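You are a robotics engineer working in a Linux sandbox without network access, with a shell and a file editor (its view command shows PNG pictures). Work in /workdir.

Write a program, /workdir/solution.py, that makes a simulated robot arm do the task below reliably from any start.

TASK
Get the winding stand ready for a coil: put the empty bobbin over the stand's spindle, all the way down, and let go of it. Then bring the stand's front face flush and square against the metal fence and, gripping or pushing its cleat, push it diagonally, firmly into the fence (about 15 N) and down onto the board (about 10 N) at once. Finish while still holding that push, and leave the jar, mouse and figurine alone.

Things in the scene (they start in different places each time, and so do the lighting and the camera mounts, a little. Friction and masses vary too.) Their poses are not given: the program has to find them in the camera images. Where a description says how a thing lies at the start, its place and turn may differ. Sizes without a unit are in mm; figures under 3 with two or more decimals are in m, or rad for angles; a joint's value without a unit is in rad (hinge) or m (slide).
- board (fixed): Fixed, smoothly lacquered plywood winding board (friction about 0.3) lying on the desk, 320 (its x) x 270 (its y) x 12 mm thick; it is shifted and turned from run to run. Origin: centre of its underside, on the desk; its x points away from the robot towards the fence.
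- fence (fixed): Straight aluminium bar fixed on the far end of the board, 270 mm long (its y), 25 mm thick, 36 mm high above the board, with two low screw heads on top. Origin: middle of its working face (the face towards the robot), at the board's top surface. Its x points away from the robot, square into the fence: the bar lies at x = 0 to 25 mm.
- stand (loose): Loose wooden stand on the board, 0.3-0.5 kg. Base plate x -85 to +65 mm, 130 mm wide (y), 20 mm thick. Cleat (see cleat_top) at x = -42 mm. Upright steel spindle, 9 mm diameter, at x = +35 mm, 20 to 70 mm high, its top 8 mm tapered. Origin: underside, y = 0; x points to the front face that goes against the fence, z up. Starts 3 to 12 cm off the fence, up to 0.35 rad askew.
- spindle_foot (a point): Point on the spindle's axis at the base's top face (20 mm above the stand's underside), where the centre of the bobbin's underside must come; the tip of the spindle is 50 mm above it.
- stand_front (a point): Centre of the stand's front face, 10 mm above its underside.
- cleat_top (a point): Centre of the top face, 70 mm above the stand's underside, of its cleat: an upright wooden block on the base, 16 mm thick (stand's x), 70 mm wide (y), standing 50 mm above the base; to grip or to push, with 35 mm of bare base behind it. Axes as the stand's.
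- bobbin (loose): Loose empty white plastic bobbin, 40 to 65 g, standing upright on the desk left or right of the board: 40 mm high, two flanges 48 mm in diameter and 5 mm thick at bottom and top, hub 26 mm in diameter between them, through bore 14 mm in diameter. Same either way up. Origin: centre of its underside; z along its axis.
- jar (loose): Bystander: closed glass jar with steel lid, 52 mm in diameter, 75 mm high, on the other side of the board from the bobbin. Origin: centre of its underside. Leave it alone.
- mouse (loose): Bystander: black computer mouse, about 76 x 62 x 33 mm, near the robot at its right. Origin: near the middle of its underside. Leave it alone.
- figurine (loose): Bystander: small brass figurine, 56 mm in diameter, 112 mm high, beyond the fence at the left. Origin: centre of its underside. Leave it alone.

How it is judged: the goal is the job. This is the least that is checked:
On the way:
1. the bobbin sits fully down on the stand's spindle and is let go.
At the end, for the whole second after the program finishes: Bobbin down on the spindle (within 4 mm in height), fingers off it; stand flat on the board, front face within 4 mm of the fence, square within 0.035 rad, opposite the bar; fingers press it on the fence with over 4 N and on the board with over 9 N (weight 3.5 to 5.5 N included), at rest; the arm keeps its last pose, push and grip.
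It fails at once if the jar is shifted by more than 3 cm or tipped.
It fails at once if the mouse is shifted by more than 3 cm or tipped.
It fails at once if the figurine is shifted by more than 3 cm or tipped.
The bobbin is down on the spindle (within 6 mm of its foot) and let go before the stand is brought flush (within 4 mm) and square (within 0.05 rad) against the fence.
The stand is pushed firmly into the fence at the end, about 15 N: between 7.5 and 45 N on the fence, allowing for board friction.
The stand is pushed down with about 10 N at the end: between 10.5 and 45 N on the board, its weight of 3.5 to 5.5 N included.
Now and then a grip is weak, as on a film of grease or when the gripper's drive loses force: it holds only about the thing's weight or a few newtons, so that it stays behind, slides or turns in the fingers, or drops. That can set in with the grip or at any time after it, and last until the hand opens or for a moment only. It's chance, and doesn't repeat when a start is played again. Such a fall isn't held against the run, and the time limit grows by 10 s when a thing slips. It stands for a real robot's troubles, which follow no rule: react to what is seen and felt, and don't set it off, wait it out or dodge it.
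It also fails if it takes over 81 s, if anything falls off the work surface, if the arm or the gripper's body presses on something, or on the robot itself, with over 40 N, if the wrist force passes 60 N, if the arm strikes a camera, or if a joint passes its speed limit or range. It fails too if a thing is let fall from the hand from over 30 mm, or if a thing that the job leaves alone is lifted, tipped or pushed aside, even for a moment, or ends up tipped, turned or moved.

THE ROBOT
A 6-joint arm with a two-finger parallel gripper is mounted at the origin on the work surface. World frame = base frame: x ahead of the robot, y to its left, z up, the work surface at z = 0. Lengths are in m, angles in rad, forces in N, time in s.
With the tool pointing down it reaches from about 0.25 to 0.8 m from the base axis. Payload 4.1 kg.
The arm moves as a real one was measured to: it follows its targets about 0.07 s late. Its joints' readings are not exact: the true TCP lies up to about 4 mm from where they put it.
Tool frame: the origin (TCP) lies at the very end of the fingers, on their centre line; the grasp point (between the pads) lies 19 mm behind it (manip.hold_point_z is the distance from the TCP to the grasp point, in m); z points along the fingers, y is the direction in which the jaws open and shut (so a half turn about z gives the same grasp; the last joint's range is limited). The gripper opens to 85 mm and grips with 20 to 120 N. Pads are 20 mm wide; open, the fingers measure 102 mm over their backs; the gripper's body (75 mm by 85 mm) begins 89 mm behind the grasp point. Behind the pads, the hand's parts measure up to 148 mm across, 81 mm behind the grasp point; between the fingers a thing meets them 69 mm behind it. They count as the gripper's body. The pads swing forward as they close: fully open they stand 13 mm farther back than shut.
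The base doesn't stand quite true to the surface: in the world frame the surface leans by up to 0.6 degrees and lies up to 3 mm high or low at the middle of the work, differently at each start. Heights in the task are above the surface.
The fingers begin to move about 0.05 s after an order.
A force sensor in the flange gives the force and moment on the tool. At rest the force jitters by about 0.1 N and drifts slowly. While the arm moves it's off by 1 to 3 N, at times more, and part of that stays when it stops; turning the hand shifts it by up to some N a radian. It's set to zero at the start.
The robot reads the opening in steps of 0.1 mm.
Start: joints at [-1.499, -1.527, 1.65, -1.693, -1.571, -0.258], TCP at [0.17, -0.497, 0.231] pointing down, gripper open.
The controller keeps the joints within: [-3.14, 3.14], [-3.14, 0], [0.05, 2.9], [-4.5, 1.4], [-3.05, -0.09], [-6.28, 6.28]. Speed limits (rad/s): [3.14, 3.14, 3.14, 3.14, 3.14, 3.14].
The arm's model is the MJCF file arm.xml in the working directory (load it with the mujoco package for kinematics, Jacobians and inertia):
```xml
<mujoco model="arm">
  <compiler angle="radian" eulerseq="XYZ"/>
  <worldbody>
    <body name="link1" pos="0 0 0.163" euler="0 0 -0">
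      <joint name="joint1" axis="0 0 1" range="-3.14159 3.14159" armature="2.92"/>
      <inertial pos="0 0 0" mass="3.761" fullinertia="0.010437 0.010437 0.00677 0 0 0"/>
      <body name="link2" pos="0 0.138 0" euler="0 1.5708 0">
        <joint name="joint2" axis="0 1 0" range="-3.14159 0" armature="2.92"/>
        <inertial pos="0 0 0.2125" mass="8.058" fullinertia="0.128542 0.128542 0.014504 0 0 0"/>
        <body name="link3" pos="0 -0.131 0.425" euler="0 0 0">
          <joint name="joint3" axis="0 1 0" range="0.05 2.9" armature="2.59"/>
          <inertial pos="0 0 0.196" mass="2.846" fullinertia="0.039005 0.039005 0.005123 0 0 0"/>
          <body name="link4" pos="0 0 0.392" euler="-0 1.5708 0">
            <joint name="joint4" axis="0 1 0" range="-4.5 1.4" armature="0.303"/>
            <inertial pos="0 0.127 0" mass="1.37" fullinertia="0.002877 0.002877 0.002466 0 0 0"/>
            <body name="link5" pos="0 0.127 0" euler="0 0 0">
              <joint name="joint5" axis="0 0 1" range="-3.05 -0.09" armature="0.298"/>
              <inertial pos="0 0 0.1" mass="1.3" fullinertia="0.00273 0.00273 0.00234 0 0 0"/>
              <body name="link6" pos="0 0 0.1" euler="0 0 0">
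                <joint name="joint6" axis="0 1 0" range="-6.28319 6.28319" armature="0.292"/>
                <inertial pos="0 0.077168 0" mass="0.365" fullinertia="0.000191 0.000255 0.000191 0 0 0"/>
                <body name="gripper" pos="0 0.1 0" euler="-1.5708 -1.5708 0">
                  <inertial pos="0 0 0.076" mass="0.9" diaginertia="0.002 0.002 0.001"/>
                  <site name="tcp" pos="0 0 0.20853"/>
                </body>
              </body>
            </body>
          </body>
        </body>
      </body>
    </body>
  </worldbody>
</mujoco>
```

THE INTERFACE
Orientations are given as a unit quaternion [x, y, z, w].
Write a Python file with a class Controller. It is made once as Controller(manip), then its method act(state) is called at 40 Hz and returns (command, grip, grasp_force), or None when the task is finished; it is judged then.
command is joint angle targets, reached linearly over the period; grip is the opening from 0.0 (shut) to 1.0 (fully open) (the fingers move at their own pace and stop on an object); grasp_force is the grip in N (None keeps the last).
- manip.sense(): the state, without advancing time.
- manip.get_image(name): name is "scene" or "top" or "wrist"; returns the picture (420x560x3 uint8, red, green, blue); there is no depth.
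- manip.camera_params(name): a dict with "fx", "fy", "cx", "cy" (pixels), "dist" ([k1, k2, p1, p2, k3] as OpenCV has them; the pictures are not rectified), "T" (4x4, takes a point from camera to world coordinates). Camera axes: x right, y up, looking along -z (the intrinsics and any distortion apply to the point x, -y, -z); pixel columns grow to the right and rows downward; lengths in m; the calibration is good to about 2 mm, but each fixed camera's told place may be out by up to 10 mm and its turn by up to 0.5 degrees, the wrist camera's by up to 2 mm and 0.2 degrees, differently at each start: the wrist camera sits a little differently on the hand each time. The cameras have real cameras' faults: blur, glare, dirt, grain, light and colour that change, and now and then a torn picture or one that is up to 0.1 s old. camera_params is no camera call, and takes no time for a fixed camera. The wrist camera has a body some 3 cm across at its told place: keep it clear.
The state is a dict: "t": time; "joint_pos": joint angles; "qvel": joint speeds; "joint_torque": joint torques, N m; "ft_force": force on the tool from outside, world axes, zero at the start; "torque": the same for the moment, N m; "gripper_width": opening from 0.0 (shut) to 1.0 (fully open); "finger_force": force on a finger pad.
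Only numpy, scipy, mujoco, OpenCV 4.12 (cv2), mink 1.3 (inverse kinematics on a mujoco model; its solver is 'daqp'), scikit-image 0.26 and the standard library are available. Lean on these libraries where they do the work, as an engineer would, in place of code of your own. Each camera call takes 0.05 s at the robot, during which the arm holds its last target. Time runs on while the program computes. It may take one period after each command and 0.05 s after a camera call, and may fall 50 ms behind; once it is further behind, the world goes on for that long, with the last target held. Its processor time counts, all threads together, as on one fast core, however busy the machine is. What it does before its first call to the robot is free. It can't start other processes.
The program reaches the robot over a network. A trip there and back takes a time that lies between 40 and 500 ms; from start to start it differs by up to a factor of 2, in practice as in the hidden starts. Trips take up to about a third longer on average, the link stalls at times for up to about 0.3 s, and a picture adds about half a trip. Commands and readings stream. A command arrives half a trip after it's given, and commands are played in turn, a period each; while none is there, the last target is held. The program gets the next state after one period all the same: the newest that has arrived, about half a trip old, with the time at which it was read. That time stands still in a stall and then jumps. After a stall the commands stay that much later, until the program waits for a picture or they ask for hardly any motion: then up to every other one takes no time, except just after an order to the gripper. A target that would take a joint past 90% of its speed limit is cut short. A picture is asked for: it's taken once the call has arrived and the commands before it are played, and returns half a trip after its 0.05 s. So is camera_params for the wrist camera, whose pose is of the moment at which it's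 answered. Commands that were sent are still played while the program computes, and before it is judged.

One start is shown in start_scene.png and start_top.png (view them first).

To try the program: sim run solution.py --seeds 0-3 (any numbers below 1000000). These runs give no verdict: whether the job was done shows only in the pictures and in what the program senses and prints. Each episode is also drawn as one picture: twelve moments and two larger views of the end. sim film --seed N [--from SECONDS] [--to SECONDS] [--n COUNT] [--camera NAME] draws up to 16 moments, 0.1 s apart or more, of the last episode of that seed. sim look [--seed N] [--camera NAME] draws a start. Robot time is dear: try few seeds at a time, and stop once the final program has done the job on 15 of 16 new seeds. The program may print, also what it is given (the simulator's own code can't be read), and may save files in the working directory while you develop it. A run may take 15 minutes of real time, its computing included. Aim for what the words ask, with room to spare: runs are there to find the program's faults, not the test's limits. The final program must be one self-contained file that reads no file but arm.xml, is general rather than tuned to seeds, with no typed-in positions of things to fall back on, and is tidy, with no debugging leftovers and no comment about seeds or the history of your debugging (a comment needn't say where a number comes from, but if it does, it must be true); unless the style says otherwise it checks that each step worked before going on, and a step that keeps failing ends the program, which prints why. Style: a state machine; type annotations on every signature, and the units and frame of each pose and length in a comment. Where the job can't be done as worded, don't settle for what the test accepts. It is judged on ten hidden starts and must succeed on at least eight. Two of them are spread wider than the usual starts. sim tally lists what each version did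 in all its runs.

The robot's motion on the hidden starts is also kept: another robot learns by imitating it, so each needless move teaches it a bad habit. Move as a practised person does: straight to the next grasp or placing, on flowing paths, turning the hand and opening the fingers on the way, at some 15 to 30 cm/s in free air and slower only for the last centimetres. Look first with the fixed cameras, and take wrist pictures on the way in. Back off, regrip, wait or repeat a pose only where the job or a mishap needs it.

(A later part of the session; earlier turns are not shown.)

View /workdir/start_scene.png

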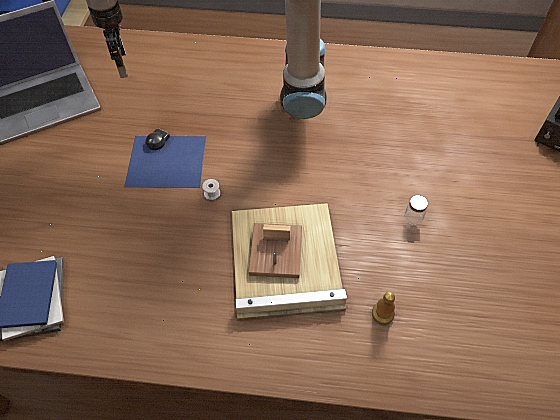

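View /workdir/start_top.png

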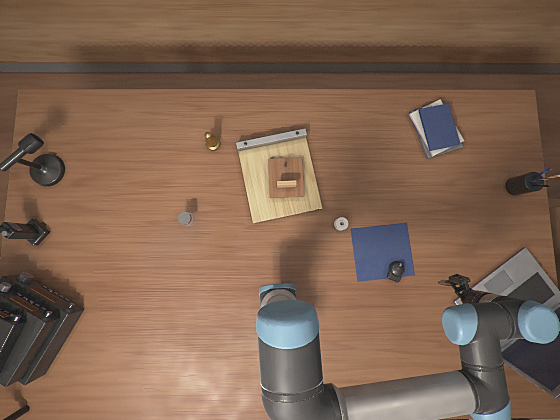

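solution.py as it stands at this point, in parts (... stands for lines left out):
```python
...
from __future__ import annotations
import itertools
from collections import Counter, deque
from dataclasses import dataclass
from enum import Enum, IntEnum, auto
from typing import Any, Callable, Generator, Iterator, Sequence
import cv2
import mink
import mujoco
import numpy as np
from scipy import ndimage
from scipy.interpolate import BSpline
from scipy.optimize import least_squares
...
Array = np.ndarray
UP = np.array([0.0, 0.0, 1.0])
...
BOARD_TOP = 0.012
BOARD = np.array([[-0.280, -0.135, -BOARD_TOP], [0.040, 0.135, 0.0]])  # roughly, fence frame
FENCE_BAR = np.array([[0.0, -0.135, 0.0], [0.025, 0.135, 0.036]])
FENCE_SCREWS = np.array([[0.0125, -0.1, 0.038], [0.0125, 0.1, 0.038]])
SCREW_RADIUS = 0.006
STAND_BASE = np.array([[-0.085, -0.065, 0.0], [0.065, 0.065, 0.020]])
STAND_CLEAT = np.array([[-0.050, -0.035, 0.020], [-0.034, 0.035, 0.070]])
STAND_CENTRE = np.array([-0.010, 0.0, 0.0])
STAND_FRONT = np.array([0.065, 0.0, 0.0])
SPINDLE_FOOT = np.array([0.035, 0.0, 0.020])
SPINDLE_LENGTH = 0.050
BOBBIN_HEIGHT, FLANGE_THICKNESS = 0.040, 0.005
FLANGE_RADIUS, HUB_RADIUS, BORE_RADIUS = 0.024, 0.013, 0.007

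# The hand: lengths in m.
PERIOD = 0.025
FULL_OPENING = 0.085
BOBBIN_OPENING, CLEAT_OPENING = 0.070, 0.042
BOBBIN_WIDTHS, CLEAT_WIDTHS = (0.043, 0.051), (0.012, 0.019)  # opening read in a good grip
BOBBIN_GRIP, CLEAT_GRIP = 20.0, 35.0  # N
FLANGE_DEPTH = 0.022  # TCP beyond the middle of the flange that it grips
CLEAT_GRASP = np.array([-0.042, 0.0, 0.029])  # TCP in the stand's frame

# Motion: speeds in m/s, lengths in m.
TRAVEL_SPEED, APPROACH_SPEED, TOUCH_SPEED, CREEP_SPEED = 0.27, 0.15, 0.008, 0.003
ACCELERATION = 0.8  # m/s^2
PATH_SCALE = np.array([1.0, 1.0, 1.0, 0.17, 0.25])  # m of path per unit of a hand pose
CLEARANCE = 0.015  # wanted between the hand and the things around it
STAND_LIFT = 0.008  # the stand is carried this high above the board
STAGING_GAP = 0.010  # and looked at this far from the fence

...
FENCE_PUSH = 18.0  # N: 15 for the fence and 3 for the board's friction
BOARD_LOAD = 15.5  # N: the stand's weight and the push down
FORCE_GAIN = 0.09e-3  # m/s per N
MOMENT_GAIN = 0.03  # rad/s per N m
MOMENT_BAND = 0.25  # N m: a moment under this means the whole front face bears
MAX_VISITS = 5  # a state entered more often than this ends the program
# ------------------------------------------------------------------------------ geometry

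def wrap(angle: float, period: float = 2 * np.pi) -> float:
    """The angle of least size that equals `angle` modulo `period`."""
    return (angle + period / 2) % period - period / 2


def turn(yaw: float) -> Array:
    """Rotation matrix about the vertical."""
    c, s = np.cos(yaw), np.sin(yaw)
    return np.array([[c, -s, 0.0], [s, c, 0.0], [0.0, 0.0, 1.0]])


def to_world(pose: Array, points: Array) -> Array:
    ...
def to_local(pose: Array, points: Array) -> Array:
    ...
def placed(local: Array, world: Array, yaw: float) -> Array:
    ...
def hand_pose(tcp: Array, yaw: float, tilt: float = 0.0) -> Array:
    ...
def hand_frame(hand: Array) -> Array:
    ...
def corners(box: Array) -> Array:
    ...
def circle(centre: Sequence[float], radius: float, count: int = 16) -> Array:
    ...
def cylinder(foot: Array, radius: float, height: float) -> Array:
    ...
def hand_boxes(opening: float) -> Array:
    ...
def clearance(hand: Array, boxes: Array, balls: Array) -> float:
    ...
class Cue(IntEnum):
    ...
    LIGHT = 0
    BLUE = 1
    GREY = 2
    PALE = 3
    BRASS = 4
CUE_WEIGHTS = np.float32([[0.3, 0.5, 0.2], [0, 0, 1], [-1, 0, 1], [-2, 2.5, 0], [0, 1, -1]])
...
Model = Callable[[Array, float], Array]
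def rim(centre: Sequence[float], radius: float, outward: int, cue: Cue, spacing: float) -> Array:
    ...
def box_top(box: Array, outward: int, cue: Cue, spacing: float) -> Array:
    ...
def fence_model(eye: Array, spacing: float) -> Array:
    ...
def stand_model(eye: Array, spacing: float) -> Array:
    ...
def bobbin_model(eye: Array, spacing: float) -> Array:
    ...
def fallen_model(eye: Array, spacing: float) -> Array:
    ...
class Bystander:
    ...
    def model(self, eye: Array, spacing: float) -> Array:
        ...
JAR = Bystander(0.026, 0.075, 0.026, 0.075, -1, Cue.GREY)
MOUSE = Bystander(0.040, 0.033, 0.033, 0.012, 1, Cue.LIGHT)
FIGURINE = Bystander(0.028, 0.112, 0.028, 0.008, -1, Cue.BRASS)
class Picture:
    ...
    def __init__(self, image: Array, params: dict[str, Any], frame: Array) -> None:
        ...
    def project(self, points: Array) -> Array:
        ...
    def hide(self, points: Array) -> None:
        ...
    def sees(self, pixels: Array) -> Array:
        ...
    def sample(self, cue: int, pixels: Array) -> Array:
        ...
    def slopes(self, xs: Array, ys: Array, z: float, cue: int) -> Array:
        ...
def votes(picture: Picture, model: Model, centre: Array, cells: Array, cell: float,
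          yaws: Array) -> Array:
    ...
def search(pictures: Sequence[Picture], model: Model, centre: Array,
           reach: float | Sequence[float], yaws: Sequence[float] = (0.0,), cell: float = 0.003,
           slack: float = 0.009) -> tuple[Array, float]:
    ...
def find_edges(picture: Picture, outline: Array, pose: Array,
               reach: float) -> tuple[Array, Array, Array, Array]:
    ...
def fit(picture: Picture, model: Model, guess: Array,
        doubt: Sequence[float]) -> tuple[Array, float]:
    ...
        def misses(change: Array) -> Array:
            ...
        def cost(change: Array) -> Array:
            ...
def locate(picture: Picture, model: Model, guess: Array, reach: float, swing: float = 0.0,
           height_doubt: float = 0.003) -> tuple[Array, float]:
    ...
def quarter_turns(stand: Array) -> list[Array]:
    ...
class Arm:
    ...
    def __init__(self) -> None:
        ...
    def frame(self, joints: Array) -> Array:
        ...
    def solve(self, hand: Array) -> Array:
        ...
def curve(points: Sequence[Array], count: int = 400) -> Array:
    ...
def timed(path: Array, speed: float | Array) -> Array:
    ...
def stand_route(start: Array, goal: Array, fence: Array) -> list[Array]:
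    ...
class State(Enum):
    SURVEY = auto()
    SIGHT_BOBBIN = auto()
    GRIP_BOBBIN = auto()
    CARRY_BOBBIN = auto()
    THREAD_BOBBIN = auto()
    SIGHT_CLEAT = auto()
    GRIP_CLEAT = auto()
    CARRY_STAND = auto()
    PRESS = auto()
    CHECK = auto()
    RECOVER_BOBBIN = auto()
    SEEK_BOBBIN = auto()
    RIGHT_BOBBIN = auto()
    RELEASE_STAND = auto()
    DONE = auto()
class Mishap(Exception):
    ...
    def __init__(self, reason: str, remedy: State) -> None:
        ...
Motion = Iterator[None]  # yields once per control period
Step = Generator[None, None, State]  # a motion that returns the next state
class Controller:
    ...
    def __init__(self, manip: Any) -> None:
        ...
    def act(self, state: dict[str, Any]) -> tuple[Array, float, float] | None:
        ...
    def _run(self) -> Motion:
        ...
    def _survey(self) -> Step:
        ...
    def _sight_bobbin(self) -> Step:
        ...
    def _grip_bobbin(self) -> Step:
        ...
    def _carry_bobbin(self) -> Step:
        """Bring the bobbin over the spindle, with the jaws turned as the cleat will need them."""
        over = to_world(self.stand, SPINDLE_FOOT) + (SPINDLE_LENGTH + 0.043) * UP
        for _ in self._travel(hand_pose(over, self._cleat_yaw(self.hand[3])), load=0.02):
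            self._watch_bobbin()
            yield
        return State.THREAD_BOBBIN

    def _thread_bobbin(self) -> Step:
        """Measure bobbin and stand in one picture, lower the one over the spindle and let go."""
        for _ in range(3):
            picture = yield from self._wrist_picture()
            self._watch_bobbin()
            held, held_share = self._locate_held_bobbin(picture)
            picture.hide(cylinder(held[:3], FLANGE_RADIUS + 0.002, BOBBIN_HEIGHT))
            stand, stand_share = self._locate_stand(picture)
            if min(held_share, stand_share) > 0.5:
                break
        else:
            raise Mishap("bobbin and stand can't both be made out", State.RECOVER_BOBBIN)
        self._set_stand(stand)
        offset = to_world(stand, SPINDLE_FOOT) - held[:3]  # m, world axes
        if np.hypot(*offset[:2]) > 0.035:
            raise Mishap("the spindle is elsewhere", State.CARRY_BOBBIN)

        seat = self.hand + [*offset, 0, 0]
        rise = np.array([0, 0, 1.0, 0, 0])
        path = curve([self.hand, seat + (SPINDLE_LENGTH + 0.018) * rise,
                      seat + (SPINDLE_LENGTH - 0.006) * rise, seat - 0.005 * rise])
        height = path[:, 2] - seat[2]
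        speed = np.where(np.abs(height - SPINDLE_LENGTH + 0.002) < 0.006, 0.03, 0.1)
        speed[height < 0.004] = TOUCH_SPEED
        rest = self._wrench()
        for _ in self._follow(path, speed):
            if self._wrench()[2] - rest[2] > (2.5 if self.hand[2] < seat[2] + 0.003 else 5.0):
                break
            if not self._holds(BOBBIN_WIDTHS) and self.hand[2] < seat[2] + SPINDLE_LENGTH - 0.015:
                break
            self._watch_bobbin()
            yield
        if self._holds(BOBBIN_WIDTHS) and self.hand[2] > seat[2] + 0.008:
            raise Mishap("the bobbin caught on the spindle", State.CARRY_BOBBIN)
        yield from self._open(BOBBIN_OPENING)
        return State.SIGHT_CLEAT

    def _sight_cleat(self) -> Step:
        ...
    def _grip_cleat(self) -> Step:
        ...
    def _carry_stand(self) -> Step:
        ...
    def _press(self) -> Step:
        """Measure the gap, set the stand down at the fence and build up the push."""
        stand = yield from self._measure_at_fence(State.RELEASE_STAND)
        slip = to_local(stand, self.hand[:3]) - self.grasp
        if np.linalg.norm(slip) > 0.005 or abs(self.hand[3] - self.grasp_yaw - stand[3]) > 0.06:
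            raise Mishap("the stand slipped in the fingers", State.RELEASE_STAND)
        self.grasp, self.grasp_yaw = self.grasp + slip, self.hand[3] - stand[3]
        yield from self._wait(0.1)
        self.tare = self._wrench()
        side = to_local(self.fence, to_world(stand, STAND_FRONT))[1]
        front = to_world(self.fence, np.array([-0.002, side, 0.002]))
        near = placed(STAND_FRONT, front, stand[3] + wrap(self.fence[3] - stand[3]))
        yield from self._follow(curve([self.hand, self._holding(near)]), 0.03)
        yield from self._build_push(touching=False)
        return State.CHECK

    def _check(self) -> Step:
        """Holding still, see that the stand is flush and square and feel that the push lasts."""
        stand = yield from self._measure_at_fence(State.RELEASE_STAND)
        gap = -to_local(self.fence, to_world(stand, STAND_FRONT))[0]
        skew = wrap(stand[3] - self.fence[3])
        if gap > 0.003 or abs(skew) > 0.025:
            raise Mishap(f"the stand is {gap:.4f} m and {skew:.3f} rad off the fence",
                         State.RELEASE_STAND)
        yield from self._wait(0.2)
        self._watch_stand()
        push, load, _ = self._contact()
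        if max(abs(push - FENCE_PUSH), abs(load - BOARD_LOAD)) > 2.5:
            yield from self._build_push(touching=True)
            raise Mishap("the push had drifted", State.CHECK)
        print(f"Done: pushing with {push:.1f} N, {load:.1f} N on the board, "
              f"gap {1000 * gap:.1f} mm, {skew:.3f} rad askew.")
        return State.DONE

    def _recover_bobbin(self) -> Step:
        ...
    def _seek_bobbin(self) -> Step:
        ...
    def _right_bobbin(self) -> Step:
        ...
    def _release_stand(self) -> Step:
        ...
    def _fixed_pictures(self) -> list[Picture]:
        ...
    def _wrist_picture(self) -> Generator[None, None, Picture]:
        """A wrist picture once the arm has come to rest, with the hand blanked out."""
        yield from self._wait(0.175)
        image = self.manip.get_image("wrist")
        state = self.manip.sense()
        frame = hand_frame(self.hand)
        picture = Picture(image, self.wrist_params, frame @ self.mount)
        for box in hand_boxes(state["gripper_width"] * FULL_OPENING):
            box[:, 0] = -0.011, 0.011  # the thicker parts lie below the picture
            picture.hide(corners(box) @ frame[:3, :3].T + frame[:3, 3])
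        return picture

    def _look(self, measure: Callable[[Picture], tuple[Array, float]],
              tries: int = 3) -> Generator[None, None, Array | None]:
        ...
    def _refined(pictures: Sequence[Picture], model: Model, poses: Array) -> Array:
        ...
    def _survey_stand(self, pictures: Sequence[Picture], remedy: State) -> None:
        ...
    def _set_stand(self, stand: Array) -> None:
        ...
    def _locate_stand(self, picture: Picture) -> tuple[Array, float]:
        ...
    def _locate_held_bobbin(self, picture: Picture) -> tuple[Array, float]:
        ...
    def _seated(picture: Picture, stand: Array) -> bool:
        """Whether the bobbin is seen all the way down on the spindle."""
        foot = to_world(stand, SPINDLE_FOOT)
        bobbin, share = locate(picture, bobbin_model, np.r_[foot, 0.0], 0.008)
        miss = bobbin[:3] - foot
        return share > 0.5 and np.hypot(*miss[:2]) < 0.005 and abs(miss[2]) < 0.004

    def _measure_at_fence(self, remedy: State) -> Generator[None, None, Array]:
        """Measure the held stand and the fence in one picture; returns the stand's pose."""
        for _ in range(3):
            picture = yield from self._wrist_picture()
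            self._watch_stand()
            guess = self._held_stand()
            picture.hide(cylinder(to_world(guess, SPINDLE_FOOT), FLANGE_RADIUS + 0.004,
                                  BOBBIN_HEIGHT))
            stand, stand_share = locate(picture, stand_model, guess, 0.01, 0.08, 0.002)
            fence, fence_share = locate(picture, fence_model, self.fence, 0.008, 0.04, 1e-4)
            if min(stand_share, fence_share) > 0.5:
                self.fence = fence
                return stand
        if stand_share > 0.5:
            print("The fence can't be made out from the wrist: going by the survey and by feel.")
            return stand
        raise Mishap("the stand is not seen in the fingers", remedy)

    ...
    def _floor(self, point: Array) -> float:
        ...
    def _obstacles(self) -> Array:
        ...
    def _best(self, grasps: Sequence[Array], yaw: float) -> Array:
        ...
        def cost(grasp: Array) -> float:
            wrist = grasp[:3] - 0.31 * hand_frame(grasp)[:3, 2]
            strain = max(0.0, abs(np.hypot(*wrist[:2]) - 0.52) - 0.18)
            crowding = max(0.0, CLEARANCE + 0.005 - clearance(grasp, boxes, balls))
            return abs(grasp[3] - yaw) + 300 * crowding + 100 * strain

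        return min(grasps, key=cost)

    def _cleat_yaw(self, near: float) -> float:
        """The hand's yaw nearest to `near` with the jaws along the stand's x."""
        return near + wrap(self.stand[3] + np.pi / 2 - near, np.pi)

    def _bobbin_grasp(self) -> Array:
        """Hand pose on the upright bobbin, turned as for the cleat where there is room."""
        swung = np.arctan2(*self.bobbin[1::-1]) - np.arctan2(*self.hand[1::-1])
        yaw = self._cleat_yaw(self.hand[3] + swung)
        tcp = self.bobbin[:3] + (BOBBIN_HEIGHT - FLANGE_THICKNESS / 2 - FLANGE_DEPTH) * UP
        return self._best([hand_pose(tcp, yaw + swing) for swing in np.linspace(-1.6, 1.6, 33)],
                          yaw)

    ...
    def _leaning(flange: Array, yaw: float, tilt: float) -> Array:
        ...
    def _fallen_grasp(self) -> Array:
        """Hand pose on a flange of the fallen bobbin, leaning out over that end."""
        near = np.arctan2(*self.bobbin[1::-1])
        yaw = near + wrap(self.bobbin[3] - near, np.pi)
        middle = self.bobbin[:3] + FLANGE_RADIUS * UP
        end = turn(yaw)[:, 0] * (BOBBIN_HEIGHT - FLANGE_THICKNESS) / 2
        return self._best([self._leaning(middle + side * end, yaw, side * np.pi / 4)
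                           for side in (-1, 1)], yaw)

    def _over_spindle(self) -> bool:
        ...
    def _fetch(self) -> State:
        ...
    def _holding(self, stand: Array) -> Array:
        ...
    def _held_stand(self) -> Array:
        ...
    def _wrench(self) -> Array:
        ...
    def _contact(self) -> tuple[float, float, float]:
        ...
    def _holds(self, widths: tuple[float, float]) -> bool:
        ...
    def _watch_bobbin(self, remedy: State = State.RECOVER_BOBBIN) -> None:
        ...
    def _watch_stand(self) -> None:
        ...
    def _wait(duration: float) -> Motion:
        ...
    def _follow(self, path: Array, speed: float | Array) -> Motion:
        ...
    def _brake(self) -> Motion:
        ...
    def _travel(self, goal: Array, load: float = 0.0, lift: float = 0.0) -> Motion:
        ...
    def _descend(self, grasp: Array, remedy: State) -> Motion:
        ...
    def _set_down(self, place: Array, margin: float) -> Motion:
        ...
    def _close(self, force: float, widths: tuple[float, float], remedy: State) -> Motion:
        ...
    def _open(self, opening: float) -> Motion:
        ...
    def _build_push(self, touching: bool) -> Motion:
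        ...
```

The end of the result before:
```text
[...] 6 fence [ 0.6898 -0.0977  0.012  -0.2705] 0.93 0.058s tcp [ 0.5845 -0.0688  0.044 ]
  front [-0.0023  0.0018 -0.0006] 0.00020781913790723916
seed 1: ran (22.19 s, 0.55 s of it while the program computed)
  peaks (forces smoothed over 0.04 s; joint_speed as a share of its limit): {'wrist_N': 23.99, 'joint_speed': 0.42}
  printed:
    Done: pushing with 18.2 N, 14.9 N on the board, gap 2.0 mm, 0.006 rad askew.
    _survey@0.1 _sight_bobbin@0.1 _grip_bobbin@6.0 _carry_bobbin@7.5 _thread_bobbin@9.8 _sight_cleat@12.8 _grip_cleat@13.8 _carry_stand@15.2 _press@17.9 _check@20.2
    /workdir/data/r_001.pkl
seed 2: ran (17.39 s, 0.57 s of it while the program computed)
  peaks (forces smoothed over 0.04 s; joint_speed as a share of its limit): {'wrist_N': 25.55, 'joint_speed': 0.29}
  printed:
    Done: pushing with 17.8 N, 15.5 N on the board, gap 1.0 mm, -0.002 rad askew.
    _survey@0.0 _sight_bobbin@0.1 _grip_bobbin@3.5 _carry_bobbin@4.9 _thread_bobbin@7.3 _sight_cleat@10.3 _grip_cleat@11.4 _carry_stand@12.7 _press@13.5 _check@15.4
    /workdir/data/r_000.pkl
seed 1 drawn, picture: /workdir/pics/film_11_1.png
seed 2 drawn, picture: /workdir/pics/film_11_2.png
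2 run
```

```bash
cd /workdir; python dev/view.py 1,0 thread,press,check 4
```

View /workdir/pics/w.png

View /workdir/pics/film_11_1.png

```text
1 0 fence_model [643.04  72.61  12.  ] 0.251 1.00
1 0 stand_model [494.26  19.58  12.  ] -2.662 0.90
1 1 fence_model [661.01  58.63  12.  ] 0.257 1.00
1 1 stand_model [493.58  19.44  12.  ] -2.663 1.00
1 2 bobbin_model [499.99 431.63  -4.07] -0.000 0.98
1 3 bobbin_model [461.08   2.52 109.36] -0.000 0.93
1 3 stand_model [499.05  10.92  10.64] -2.665 0.98
1 4 stand_model [498.74  11.41  10.46] -2.667 0.90
1 4 bobbin_model [468.64  -5.69  27.95] -0.000 0.98
1 5 stand_model [586.53  36.25  16.09] 0.259 0.87
1 5 fence_model [659.29  63.35  10.65] 0.257 0.88
1 6 stand_model [598.49  39.41   9.4 ] 0.252 0.77
1 6 fence_model [661.39  63.79  10.66] 0.246 0.75
_thread_bobbin 9.82 [462.87   3.36 125.  ] 2.050 [ 0.47  5.34 -0.03] [-5.34  5.94 -0.1 ] [ 3.85  0.19 -0.66] 47.0 21.1
_thread_bobbin 9.93 [462.87   3.36 125.  ] 2.050 [ 0.02  0.32 -0.03] [-5.41  6.73 -0.61] [ 3.89 -0.56 -0.7 ] 47.0 21.1
_thread_bobbin 10.25 [463.18   3.01 124.49] 2.050 [-0.34  0.36  0.49] [-5.68  6.54 -0.74] [ 4.05 -0.63 -0.76] 47.0 21.1
_thread_bobbin 10.36 [465.58   0.33 119.95] 2.050 [-2.73  3.02  4.99] [-5.85  6.92 -0.6 ] [ 3.91 -0.75 -0.79] 47.0 21.1
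_thread_bobbin 10.45 [468.56  -2.99 111.38] 2.050 [-5.14  5.79 12.82] [-5.81  7.45  0.7 ] [ 3.8  -0.25 -0.82] 47.0 21.1
_thread_bobbin 10.56 [469.69  -4.24 102.84] 2.050 [-3.47  4.05 16.03] [-5.74  6.23 -0.56] [ 3.79  0.18 -0.77] 47.0 21.1
_thread_bobbin 10.65 [469.74  -4.3   98.54] 2.050 [-1.12  1.29 12.33] [-5.27  6.33 -0.31] [ 3.27 -0.45 -0.74] 47.0 21.1
_thread_bobbin 10.76 [469.74  -4.3   95.54] 2.050 [-0.23  0.09  6.53] [-6.02  6.72 -1.44] [ 3.84 -0.69 -0.74] 47.0 21.1
_thread_bobbin 10.85 [469.74  -4.3   92.54] 2.050 [-0.06  0.    5.79] [-5.77  7.26 -0.  ] [ 3.77 -0.55 -0.83] 47.0 21.1
_thread_bobbin 10.96 [469.74  -4.3   89.53] 2.050 [-0.03  0.    5.76] [-5.34  7.14  0.31] [ 3.41  0.03 -0.77] 47.0 21.1
_thread_bobbin 11.06 [469.74  -4.3   84.53] 2.050 [-0.03 -0.    7.81] [-5.95  6.79 -0.13] [ 3.79  0.   -0.77] 47.0 21.1
_thread_bobbin 11.16 [469.74  -4.3   75.23] 2.050 [-0.   -0.01 14.01] [-5.41  6.57 -0.57] [ 3.83 -0.03 -0.79] 47.0 21.1
_thread_bobbin 11.25 [469.74  -4.3   65.23] 2.050 [ 0.1  -0.03 19.26] [-5.28  6.73  0.73] [ 3.8   0.66 -0.76] 47.0 21.1
_thread_bobbin 11.35 [469.74  -4.3   55.67] 2.050 [ 0.08 -0.02 19.87] [-5.02  7.42 -0.43] [ 3.47  0.04 -0.83] 47.0 21.1
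_thread_bobbin 11.45 [469.74  -4.3   50.59] 2.050 [-0.    0.   14.89] [-5.33  6.17 -0.49] [ 3.6  -0.6  -0.75] 47.0 21.1
_thread_bobbin 11.56 [469.74  -4.3   49.5 ] 2.050 [-0.13  0.04  5.85] [-5.68  6.5  -0.82] [ 3.67 -0.87 -0.7 ] 47.0 21.1
_thread_bobbin 11.66 [469.74  -4.3   48.7 ] 2.050 [-0.19  0.04  1.86] [-5.66  6.12 -0.65] [ 3.99 -0.89 -0.77] 47.0 21.1
_thread_bobbin 11.75 [469.74  -4.3   47.9 ] 2.050 [-0.12  0.04  1.49] [-5.43  6.78 -0.38] [ 3.93 -0.79 -0.73] 47.0 21.1
_thread_bobbin 11.86 [469.74  -4.3   47.1 ] 2.050 [-0.04  0.02  1.5 ] [-5.8   6.46 -0.17] [ 3.9  -0.41 -0.74] 47.0 21.1
_thread_bobbin 11.96 [469.74  -4.3   46.3 ] 2.050 [-0.04  0.01  1.51] [-5.53  6.32 -0.06] [ 3.79 -0.21 -0.74] 47.0 21.1
_thread_bobbin 12.06 [469.74  -4.3   45.5 ] 2.050 [-0.02  0.02  1.53] [-5.55  6.53  0.07] [ 3.58 -0.2  -0.71] 47.0 21.1
_thread_bobbin 12.16 [469.74  -4.3   44.7 ] 2.050 [-0.05  0.01  1.51] [-5.3   6.59 -0.18] [ 3.77 -0.38 -0.72] 47.0 21.1
_thread_bobbin 12.25 [469.74  -4.3   43.9 ] 2.050 [-0.03  0.    1.58] [-5.36  6.78 -0.17] [ 3.79 -0.3  -0.77] 47.0 21.1
_thread_bobbin 12.35 [469.74  -4.3   43.1 ] 2.050 [-0.03  0.01  1.59] [-5.32  6.18 -0.1 ] [ 3.6  -0.18 -0.75] 47.0 21.1
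_thread_bobbin 12.45 [469.74  -4.3   42.3 ] 2.050 [-0.    0.02  1.62] [-6.39  7.1   5.76] [ 4.09  1.63 -0.78] 47.0 21.5
_thread_bobbin 12.55 [469.74  -4.3   42.11] 2.050 [ 0.5  -0.17  1.61] [-8.31  7.55 17.73] [ 5.78 13.9  -0.91] 47.0 22.3
_thread_bobbin 12.66 [469.74  -4.3   42.11] 2.050 [ 0.95 -0.31  1.38] [-5.    5.99  5.31] [ 6.23 19.26 -0.93] 48.4 3.2
_press 17.92 [544.46  25.54  45.64] 4.966 [-4.61  1.3   0.16] [ 0.53  0.2  -5.34] [-0.46 -4.86  0.  ] 14.7 37.1
_press 18.02 [544.46  25.54  45.64] 4.966 [-1.47  0.36 -0.31] [-0.18  0.08 -5.17] [-0.21 -5.14 -0.01] 14.7 37.1
_press 18.32 [544.46  25.54  45.64] 4.966 [-0.43  0.07 -0.48] [-0.39 -0.2  -4.86] [-0.02 -5.08 -0.01] 14.7 37.1
_press 18.43 [544.68  25.6   45.57] 4.966 [-0.66  0.01 -0.41] [-0.5  -0.41 -5.29] [ 0.04 -0.11  0.  ] 14.7 37.1
_press 18.53 [546.68  26.17  44.87] 4.966 [-2.65 -0.56  0.31] [-0.18 -0.14 -4.7 ] [0.03 0.14 0.03] 14.7 37.1
_press 18.63 [549.42  26.95  43.91] 4.965 [-4.81 -1.14  1.04] [-0.39 -0.03 -4.9 ] [ 0.22  0.06 -0.  ] 14.7 37.1
_press 18.73 [552.15  27.73  42.96] 4.965 [-5.45 -1.37  1.31] [-0.31 -0.98 -5.06] [ 0.07 -0.01  0.05] 14.7 37.1
_press 18.83 [554.12  28.3   42.27] 4.964 [-4.74 -1.17  1.06] [-0.85  0.18 -4.86] [ 0.24 -0.05 -0.  ] 14.7 37.1
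_press 18.93 [554.4   28.37  42.13] 4.964 [-2.34 -0.47  0.24] [-0.16 -0.49 -4.61] [0.04 0.09 0.04] 14.7 37.1
_press 19.02 [554.69  28.45  41.83] 4.964 [-1.06 -0.09 -0.05] [-0.28 -0.3  -4.82] [-0.28 -0.08  0.04] 14.7 37.1
_press 19.13 [554.98  28.53  41.53] 4.964 [-0.97 -0.07  0.04] [-0.1  -0.39 -5.05] [ 0.08 -0.15  0.04] 14.7 37.1
_press 19.23 [555.27  28.6   41.23] 4.964 [-1.01 -0.08  0.08] [-0.27 -0.56 -5.2 ] [ 0.25 -0.11  0.04] 14.7 37.1
_press 19.33 [555.56  28.68  40.93] 4.964 [-0.99 -0.08  0.06] [-0.4  -0.5  -4.91] [-0.02 -0.13  0.07] 14.7 37.1
_press 19.43 [555.85  28.75  40.63] 4.964 [-1.02 -0.09  0.1 ] [-0.73 -0.58 -4.87] [ 0.13 -0.05  0.05] 14.7 37.1
_press 19.53 [556.14  28.83  40.33] 4.964 [-1.28 -0.12 -0.01] [-5.55 -1.11 -1.89] [3.64 1.95 0.07] 14.7 37.5
_press 19.63 [556.12  28.83  40.03] 4.964 [-1.24 -0.1   0.  ] [-10.43  -1.26   0.68] [ 7.86  4.56 -0.06] 14.7 37.8
_press 19.73 [556.18  28.84  39.95] 4.964 [-1.32 -0.09 -0.2 ] [-14.87  -1.06   4.27] [13.03  8.21 -0.18] 14.7 38.2
_press 19.83 [556.2   28.85  39.9 ] 4.964 [-1.37 -0.11 -0.3 ] [-17.18  -1.07   7.92] [15.86 12.14 -0.29] 14.7 38.6
_press 19.93 [556.21  28.88  39.88] 4.964 [-1.33 -0.15 -0.27] [-18.35  -1.19   9.65] [17.19 13.91 -0.35] 14.7 38.8
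_press 20.02 [556.2   28.92  39.88] 4.964 [-1.34 -0.18 -0.28] [-18.69  -1.19   9.95] [17.89 14.74 -0.37] 14.7 38.8
_press 20.13 [556.19  28.94  39.87] 4.963 [-1.31 -0.2  -0.27] [-18.94  -1.75  10.21] [18.28 15.02 -0.31] 14.7 38.8
_check 20.23 [556.19  28.95  39.87] 4.963 [-1.3  -0.2  -0.24] [-18.63  -1.49   9.74] [18.23 14.84 -0.27] 14.7 38.8
_check 20.32 [556.19  28.95  39.87] 4.963 [-1.33 -0.19 -0.28] [-18.78  -1.79  10.12] [18.37 14.95 -0.23] 14.7 38.8
_check 20.64 [556.19  28.95  39.87] 4.963 [-1.32 -0.19 -0.27] [-18.58  -1.74   9.78] [18.24 14.89 -0.18] 14.7 38.8
_check 20.73 [556.19  28.95  39.87] 4.963 [-1.31 -0.2  -0.25] [-18.65  -2.09  10.14] [18.31 14.83 -0.18] 14.7 38.8
0 0 fence_model [675.65  40.73  12.  ] -0.234 1.00
0 0 stand_model [541.   120.82  12.  ] -0.388 0.99
0 1 fence_model [663.21  52.37  12.  ] -0.222 1.00
0 1 stand_model [541.59 117.85  12.  ] -0.400 0.78
0 2 bobbin_model [ 584.69 -329.18   -6.54] 0.000 0.97
0 3 bobbin_model [574.01 106.51 109.28] 0.000 0.96
0 3 stand_model [542.56 115.74  10.42] -0.385 0.99
0 4 stand_model [542.35 116.41  10.24] -0.381 0.92
0 4 bobbin_model [577.16 102.31  28.08] -0.000 0.99
0 5 stand_model [605.61  93.48  16.68] -0.237 0.89
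0 5 fence_model [672.21  48.74  10.42] -0.232 1.00
0 6 stand_model [614.87  90.79  10.86] -0.233 0.80
0 6 fence_model [671.9   45.29  10.42] -0.232 0.98
_thread_bobbin 7.29 [573.61 105.89 125.  ] -1.965 [ 0.04 -3.44 -0.01] [-1.13 -0.57  0.05] [ 0.87 -0.05  0.09] 45.8 21.8
_thread_bobbin 7.40 [573.61 105.89 125.  ] -1.965 [-0.06  0.   -0.05] [-0.97 -0.6  -0.43] [ 1.32 -0.63  0.08] 45.8 21.8
_thread_bobbin 7.72 [573.67 105.66 124.34] -1.965 [-0.1   0.24  0.61] [-0.64 -0.81 -0.43] [ 0.59 -0.58  0.11] 45.8 21.8
_thread_bobbin 7.83 [574.07 104.07 118.78] -1.965 [-0.48  1.79  6.14] [-0.94 -0.68 -0.56] [ 0.65 -0.59  0.12] 45.8 21.8
_thread_bobbin 7.93 [574.49 102.41 109.22] -1.965 [-0.6   2.85 13.92] [-1.23 -1.2   0.61] [0.96 0.02 0.16] 45.8 21.8
_thread_bobbin 8.03 [574.6  101.98 101.36] -1.965 [-0.25  1.69 15.47] [-0.79 -1.    0.62] [0.69 0.77 0.14] 45.8 21.8
_thread_bobbin 8.12 [574.6  101.97  97.72] -1.965 [-0.1   0.38 10.29] [-0.46 -0.73  0.24] [0.46 0.68 0.12] 45.8 21.8
_thread_bobbin 8.22 [574.6  101.97  94.72] -1.965 [-0.2  -0.01  5.57] [-1.17 -1.32 -0.87] [ 0.37 -0.67  0.19] 45.8 21.8
_thread_bobbin 8.32 [574.6  101.97  91.72] -1.965 [-0.08 -0.01  5.44] [-0.7  -0.82 -0.45] [ 0.74 -0.71  0.1 ] 45.8 21.8
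_thread_bobbin 8.43 [574.6  101.97  88.62] -1.965 [-0.02 -0.    5.38] [-0.12 -1.28  0.03] [ 0.36 -0.18  0.13] 45.8 21.8
_thread_bobbin 8.53 [574.6  101.97  82.55] -1.965 [-0.03 -0.01  8.45] [-0.2  -1.12 -0.53] [-0.17 -0.46  0.15] 45.8 21.8
_thread_bobbin 8.62 [574.6  101.97  72.83] -1.965 [ 0.03  0.   14.67] [-0.71 -1.37  0.18] [ 0.36 -0.43  0.16] 45.8 21.8
_thread_bobbin 8.72 [574.6  101.97  62.83] -1.965 [ 0.14  0.01 17.68] [ 0.4  -1.12 -0.99] [-0.03 -0.2   0.14] 45.8 21.8
_thread_bobbin 8.82 [574.6  101.97  53.81] -1.965 [-0.06  0.01 17.11] [-0.75 -1.39 -0.14] [ 0.29 -0.5   0.16] 45.8 21.8
_thread_bobbin 8.93 [574.6  101.97  50.06] -1.965 [ 0.   0.  11.4] [-0.93 -0.8  -0.75] [ 0.57 -0.02  0.11] 45.8 21.8
_thread_bobbin 9.03 [574.6  101.97  49.18] -1.965 [-0.15  0.01  3.95] [-1.45 -1.52 -1.24] [ 0.87 -0.89  0.16] 45.8 21.8
_thread_bobbin 9.13 [574.6  101.97  48.38] -1.965 [-0.18  0.    1.29] [-0.88 -1.13 -0.84] [ 0.74 -0.8   0.15] 45.8 21.8
_thread_bobbin 9.22 [574.6  101.97  47.58] -1.965 [-0.06  0.02  1.39] [-0.34 -1.21 -0.94] [ 0.28 -0.58  0.15] 45.8 21.8
_thread_bobbin 9.33 [574.6  101.97  46.78] -1.965 [-0.03 -0.    1.37] [-0.93 -1.16 -0.51] [ 0.41 -0.51  0.15] 45.8 21.8
_thread_bobbin 9.43 [574.6  101.97  45.98] -1.965 [-0.05  0.    1.44] [-0.91 -0.98 -0.  ] [ 0.56 -0.15  0.14] 45.8 21.8
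_thread_bobbin 9.53 [574.6  101.97  45.18] -1.965 [-0.03 -0.    1.38] [-0.83 -1.36  0.15] [ 0.65 -0.22  0.15] 45.8 21.8
_thread_bobbin 9.62 [574.6  101.97  44.38] -1.965 [-0.03  0.    1.52] [-1.02 -1.05 -0.3 ] [ 0.77 -0.24  0.17] 45.8 21.8
_thread_bobbin 9.62 [574.6  101.97  43.58] -1.965 [-0.03  0.    2.32] [-1.02 -1.05 -0.3 ] [ 0.76 -0.3   0.16] 45.8 21.8
_thread_bobbin 9.82 [574.6  101.97  42.78] -1.965 [-0.04  0.    1.91] [-1.11 -0.72 -0.5 ] [ 0.72 -0.22  0.13] 45.8 21.8
_thread_bobbin 9.93 [574.6  101.97  41.98] -1.965 [-0.04 -0.01  2.05] [-2.29 -1.8   3.82] [0.9  0.79 0.18] 45.8 22.2
_thread_bobbin 10.03 [574.6  101.97  41.81] -1.965 [ 0.34 -0.03  2.04] [-4.67 -0.81 13.99] [ 3.53 10.57  0.24] 45.8 22.9
_thread_bobbin 10.12 [574.6  101.97  41.81] -1.965 [ 0.69 -0.01  1.89] [-7.   -1.58 23.56] [ 5.71 19.92  0.31] 46.0 23.7
_thread_bobbin 10.22 [574.6  101.97  41.81] -1.965 [ 0.45 -0.    0.95] [-0.94 -1.27 -0.43] [ 3.72 14.09  0.23] 51.8 0.0
_press 13.49 [564.59 103.39  45.42] -1.799 [-3.88  1.64  0.79] [ 0.51 -0.93 -3.69] [-0.53 -3.64  0.12] 14.7 38.1
_press 13.59 [564.59 103.39  45.42] -1.799 [-0.6   0.05 -0.31] [-0.93 -1.44 -4.4 ] [ 0.11 -4.02  0.12] 14.7 38.1
_press 13.88 [564.59 103.39  45.42] -1.799 [-0.31  0.02 -0.37] [-0.27 -0.37 -4.1 ] [ 0.09 -3.91  0.08] 14.7 38.1
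_press 13.98 [564.79 103.33  45.31] -1.799 [-0.5   0.09 -0.24] [-0.41 -0.64 -4.15] [ 0.02 -0.01  0.01] 14.7 38.1
_press 14.08 [566.64 102.75  44.3 ] -1.797 [-2.38  0.68  0.74] [-0.6  -0.42 -3.9 ] [ 0.06 -0.04  0.01] 14.7 38.1
_press 14.18 [569.17 101.97  42.92] -1.796 [-4.34  1.3   1.88] [-0.72 -0.45 -3.72] [ 0.17  0.23 -0.01] 14.7 38.1
_press 14.28 [571.55 101.22  41.61] -1.794 [-4.65  1.41  2.05] [-0.67 -0.53 -4.06] [0.42 0.18 0.01] 14.7 38.1
_press 14.39 [572.35 100.97  41.17] -1.793 [-2.73  0.77  0.98] [-0.49 -1.06 -3.64] [ 0.04 -0.03 -0.01] 14.7 38.1
_press 14.48 [572.57 100.92  40.94] -1.793 [-1.1   0.23  0.13] [-0.65 -0.84 -3.71] [-0.    0.39  0.02] 14.7 38.1
_press 14.59 [572.86 100.85  40.64] -1.793 [-0.8   0.13  0.06] [-0.6  -0.41 -3.63] [ 0.13 -0.02  0.03] 14.7 38.1
_press 14.68 [573.16 100.78  40.34] -1.793 [-0.84  0.16  0.14] [-0.48 -0.7  -3.75] [ 0.09  0.55 -0.01] 14.7 38.1
_press 14.79 [573.45 100.71  40.04] -1.793 [-0.81  0.18  0.16] [-2.56  0.01 -2.06] [ 0.8   1.07 -0.02] 14.7 38.3
_press 14.88 [573.67 100.66  39.74] -1.793 [-0.93  0.36  0.22] [-6.47  1.79  0.89] [ 4.58  3.54 -0.19] 14.7 38.5
_press 14.98 [573.72 100.65  39.62] -1.793 [-0.96  0.38  0.15] [-13.13   2.02   7.22] [10.82  9.06 -0.18] 14.7 38.4
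_press 15.08 [573.75 100.64  39.59] -1.793 [-0.99  0.39  0.06] [-16.78   2.1   10.51] [15.59 13.79 -0.11] 14.7 38.3
_press 15.18 [573.77 100.64  39.58] -1.793 [-1.    0.4   0.03] [-17.41   2.26  11.21] [17.14 15.06 -0.08] 14.7 38.3
_press 15.29 [573.77 100.64  39.58] -1.793 [-0.99  0.4   0.04] [-18.06   1.87  11.82] [17.62 15.56 -0.06] 14.7 38.3
_check 15.38 [573.77 100.64  39.58] -1.793 [-0.99  0.39  0.05] [-18.03   2.4   11.35] [17.79 15.57 -0.07] 14.7 38.3
_check 15.48 [573.77 100.64  39.58] -1.793 [-0.98  0.38  0.05] [-17.96   2.01  11.79] [17.73 15.73 -0.04] 14.7 38.3
_check 15.83 [573.77 100.64  39.58] -1.793 [-0.99  0.38  0.05] [-17.83   1.96  11.76] [17.86 15.75 -0.06] 14.7 38.3
_check 15.93 [573.77 100.64  39.58] -1.793 [-0.99  0.4   0.05] [-18.05   1.63  11.79] [17.76 15.56 -0.05] 14.7 38.3
```

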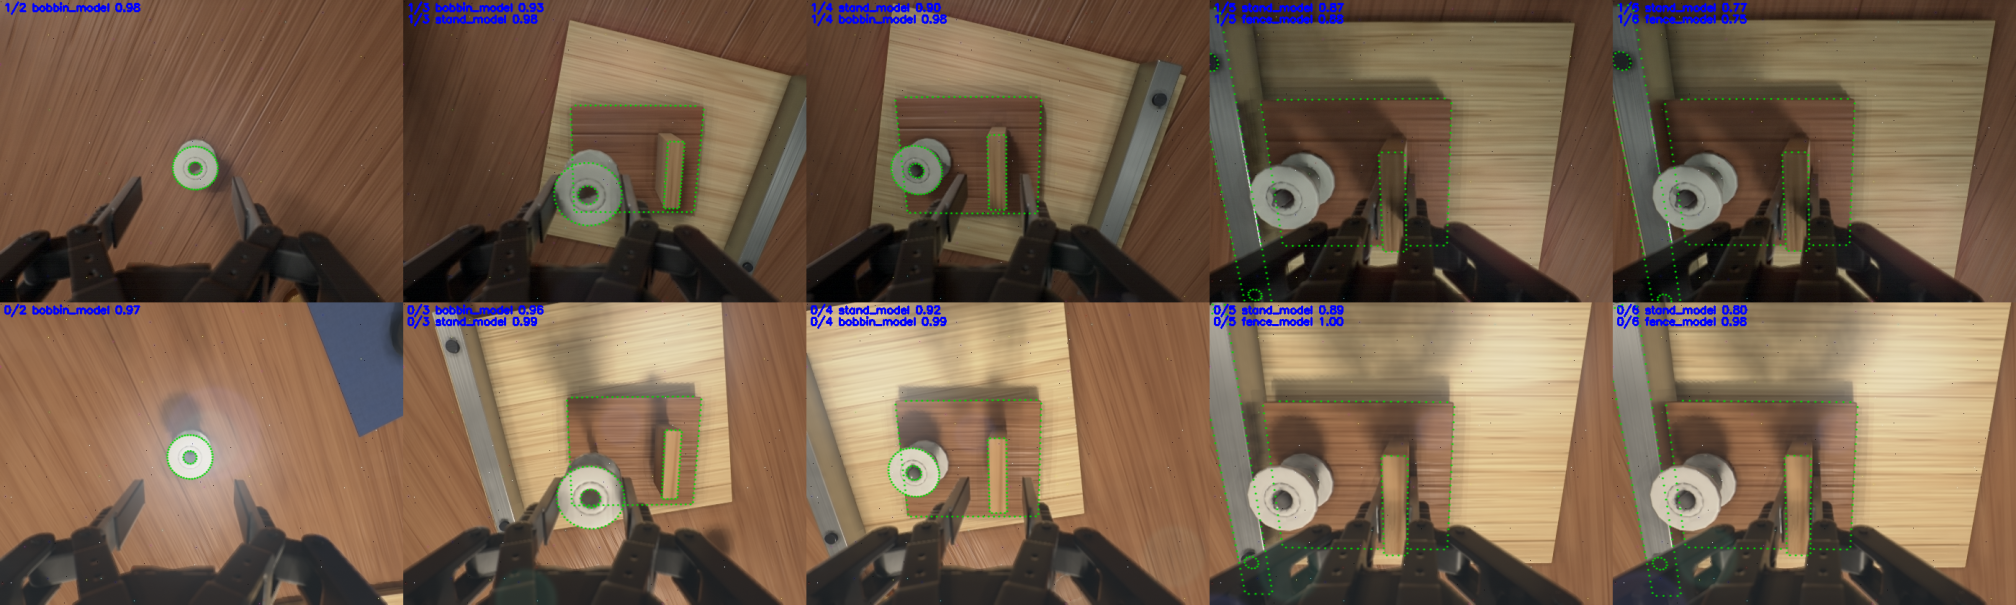

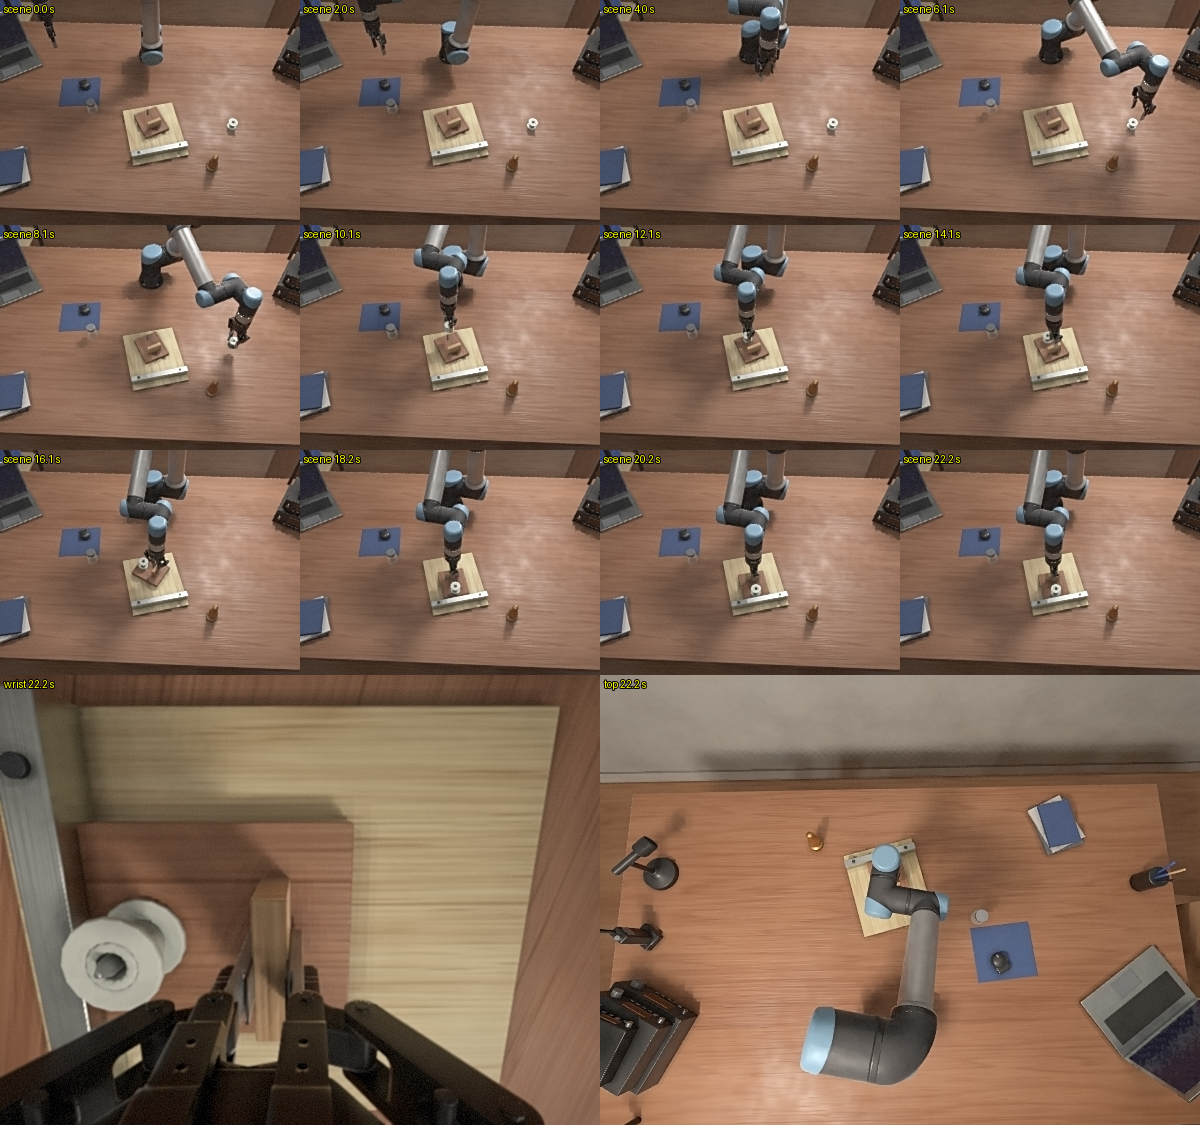

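```bash
cd /workdir; python - <<'E'
s=open('solution.py').read()
def R(a,b):
    global s
    assert s.count(a)==1,(a,s.count(a)); s=s.replace(a,b)
R("FLANGE_RADIUS, HUB_RADIUS, BORE_RADIUS = 0.024, 0.013, 0.007\n","FLANGE_RADIUS = 0.0237  # the mean of its faceted rim\nHUB_RADIUS, BORE_RADIUS = 0.013, 0.007\n")
R("0.15, 0.008, 0.003","0.15, 0.006, 0.003")
R("speed[height < 0.004]","speed[height < 0.003]")
R('''        frame = hand_frame(self.hand)
        picture = Picture''','''        frame = self.arm.frame(state["joint_pos"])
        picture = Picture''')
R('''        swung = np.arctan2(*self.bobbin[1::-1]) - np.arctan2(*self.hand[1::-1])
        yaw = self._cleat_yaw(self.hand[3] + swung)
''','''        yaw = self._cleat_yaw()
''')
R('''    def _cleat_yaw(self, near: float) -> float:
        """The hand's yaw nearest to `near` with the jaws along the stand's x."""
''','''    def _cleat_yaw(self, near: float | None = None) -> float:
        """The hand's yaw with the jaws along the stand's x that is nearest to `near`.

        By default it is the one that turns the last joint least from where it started.
        """
        if near is None:
            near = self.home[3] + bearing(self.stand) - bearing(self.home)
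''')
R("hand_pose(over, self._cleat_yaw(self.hand[3])), load","hand_pose(over, self._cleat_yaw()), load")
R("near = np.arctan2(*self.bobbin[1::-1])","near = bearing(self.bobbin)")
R('''def turn(yaw''','''def bearing(pose: Array) -> float:
    """Direction (rad) of a world position as seen from the robot's base."""
    return float(np.arctan2(pose[1], pose[0]))


def turn(yaw''')
R("stand = yield from self._measure_at_fence(State.RELEASE_STAND)\n        slip","stand = yield from self._measure_at_fence(on_board=False)\n        slip")
R("self._measure_at_fence(State.RELEASE_STAND)","self._measure_at_fence(on_board=True)")
R("def _measure_at_fence(self, remedy: State)","def _measure_at_fence(self, on_board: bool)")
R('''            fence, fence_share = locate(picture, fence_model, self.fence, 0.008, 0.04, 1e-4)
''','''            guess = np.r_[self.fence[:2], stand[2] if on_board else self.fence[2], self.fence[3]]
            fence, fence_share = locate(picture, fence_model, guess, 0.008, 0.04, 1e-4)
''')
R('''"the stand is not seen in the fingers", remedy''','''"the stand is not seen in the fingers", State.RELEASE_STAND''')
R("gap > 0.003 or","gap > 0.0035 or")
open('solution.py','w').write(s)
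E
cat solution.py dev/wrap.py > dev/run.py; sim run dev/run.py --seeds 3-8
```

```text
seed 3: ran (21.32 s, 0.68 s of it while the program computed)
  peaks (forces smoothed over 0.04 s; joint_speed as a share of its limit): {'wrist_N': 21.77, 'joint_speed': 0.43}
  printed:
    Done: pushing with 17.2 N, 16.3 N on the board, gap -0.9 mm, 0.002 rad askew.
    _survey@0.1 _sight_bobbin@0.1 _grip_bobbin@5.2 _carry_bobbin@6.7 _thread_bobbin@8.7 _sight_cleat@11.9 _grip_cleat@13.0 _carry_stand@14.4 _press@16.1 _check@19.3
    /workdir/data/r_002.pkl
seed 4: ran (21.68 s, 0.68 s of it while the program computed)
  peaks (forces smoothed over 0.04 s; joint_speed as a share of its limit): {'wrist_N': 21.45, 'joint_speed': 0.43}
  printed:
    Done: pushing with 18.3 N, 14.8 N on the board, gap -1.6 mm, -0.001 rad askew.
    _survey@0.0 _sight_bobbin@0.1 _grip_bobbin@5.4 _carry_bobbin@6.9 _thread_bobbin@9.2 _sight_cleat@11.6 _grip_cleat@12.7 _carry_stand@14.0 _press@16.6 _check@19.7
    /workdir/data/r_004.pkl
seed 5: ran (21.62 s, 0.62 s of it while the program computed)
  peaks (forces smoothed over 0.04 s; joint_speed as a share of its limit): {'wrist_N': 21.55, 'joint_speed': 0.42}
  printed:
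    Done: pushing with 18.8 N, 14.5 N on the board, gap 0.0 mm, 0.006 rad askew.
    _survey@0.1 _sight_bobbin@0.1 _grip_bobbin@3.8 _carry_bobbin@5.3 _thread_bobbin@7.1 _sight_cleat@10.3 _grip_cleat@11.4 _carry_stand@12.8 _press@15.3 _check@19.6
    /workdir/data/r_003.pkl
seed 6: ran (20.07 s, 0.52 s of it while the program computed)
  peaks (forces smoothed over 0.04 s; joint_speed as a share of its limit): {'wrist_N': 29.87, 'joint_speed': 0.41}
  printed:
    Done: pushing with 17.2 N, 16.3 N on the board, gap -0.5 mm, -0.001 rad askew.
    _survey@0.0 _sight_bobbin@0.1 _grip_bobbin@3.4 _carry_bobbin@4.9 _thread_bobbin@6.2 _sight_cleat@9.0 _grip_cleat@10.1 _carry_stand@11.4 _press@13.1 _check@18.2
    /workdir/data/r_005.pkl
seed 7: ran (18.91 s, 0.55 s of it while the program computed)
  peaks (forces smoothed over 0.04 s; joint_speed as a share of its limit): {'wrist_N': 22.61, 'joint_speed': 0.22}
  printed:
    Done: pushing with 17.8 N, 16.0 N on the board, gap -1.4 mm, 0.002 rad askew.
    _survey@0.0 _sight_bobbin@0.1 _grip_bobbin@5.1 _carry_bobbin@6.5 _thread_bobbin@8.2 _sight_cleat@11.6 _grip_cleat@12.7 _carry_stand@14.2 _press@14.8 _check@17.0
    /workdir/data/r_006.pkl
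seed 8: ran (18.63 s, 0.57 s of it while the program computed)
  peaks (forces smoothed over 0.04 s; joint_speed as a share of its limit): {'wrist_N': 21.0, 'joint_speed': 0.27}
  printed:
    Done: pushing with 18.1 N, 14.5 N on the board, gap -1.3 mm, -0.000 rad askew.
    _survey@0.0 _sight_bobbin@0.1 _grip_bobbin@4.5 _carry_bobbin@6.0 _thread_bobbin@8.0 _sight_cleat@10.7 _grip_cleat@11.8 _carry_stand@13.2 _press@13.9 _check@16.8
    /workdir/data/r_007.pkl
seed 3 drawn, picture: /workdir/pics/film_17_3.png
seed 4 drawn, picture: /workdir/pics/film_17_4.png
seed 5 drawn, picture: /workdir/pics/film_17_5.png
seed 6 drawn, picture: /workdir/pics/film_17_6.png
seed 7 drawn, picture: /workdir/pics/film_17_7.png
seed 8 drawn, picture: /workdir/pics/film_17_8.png
6 run
```

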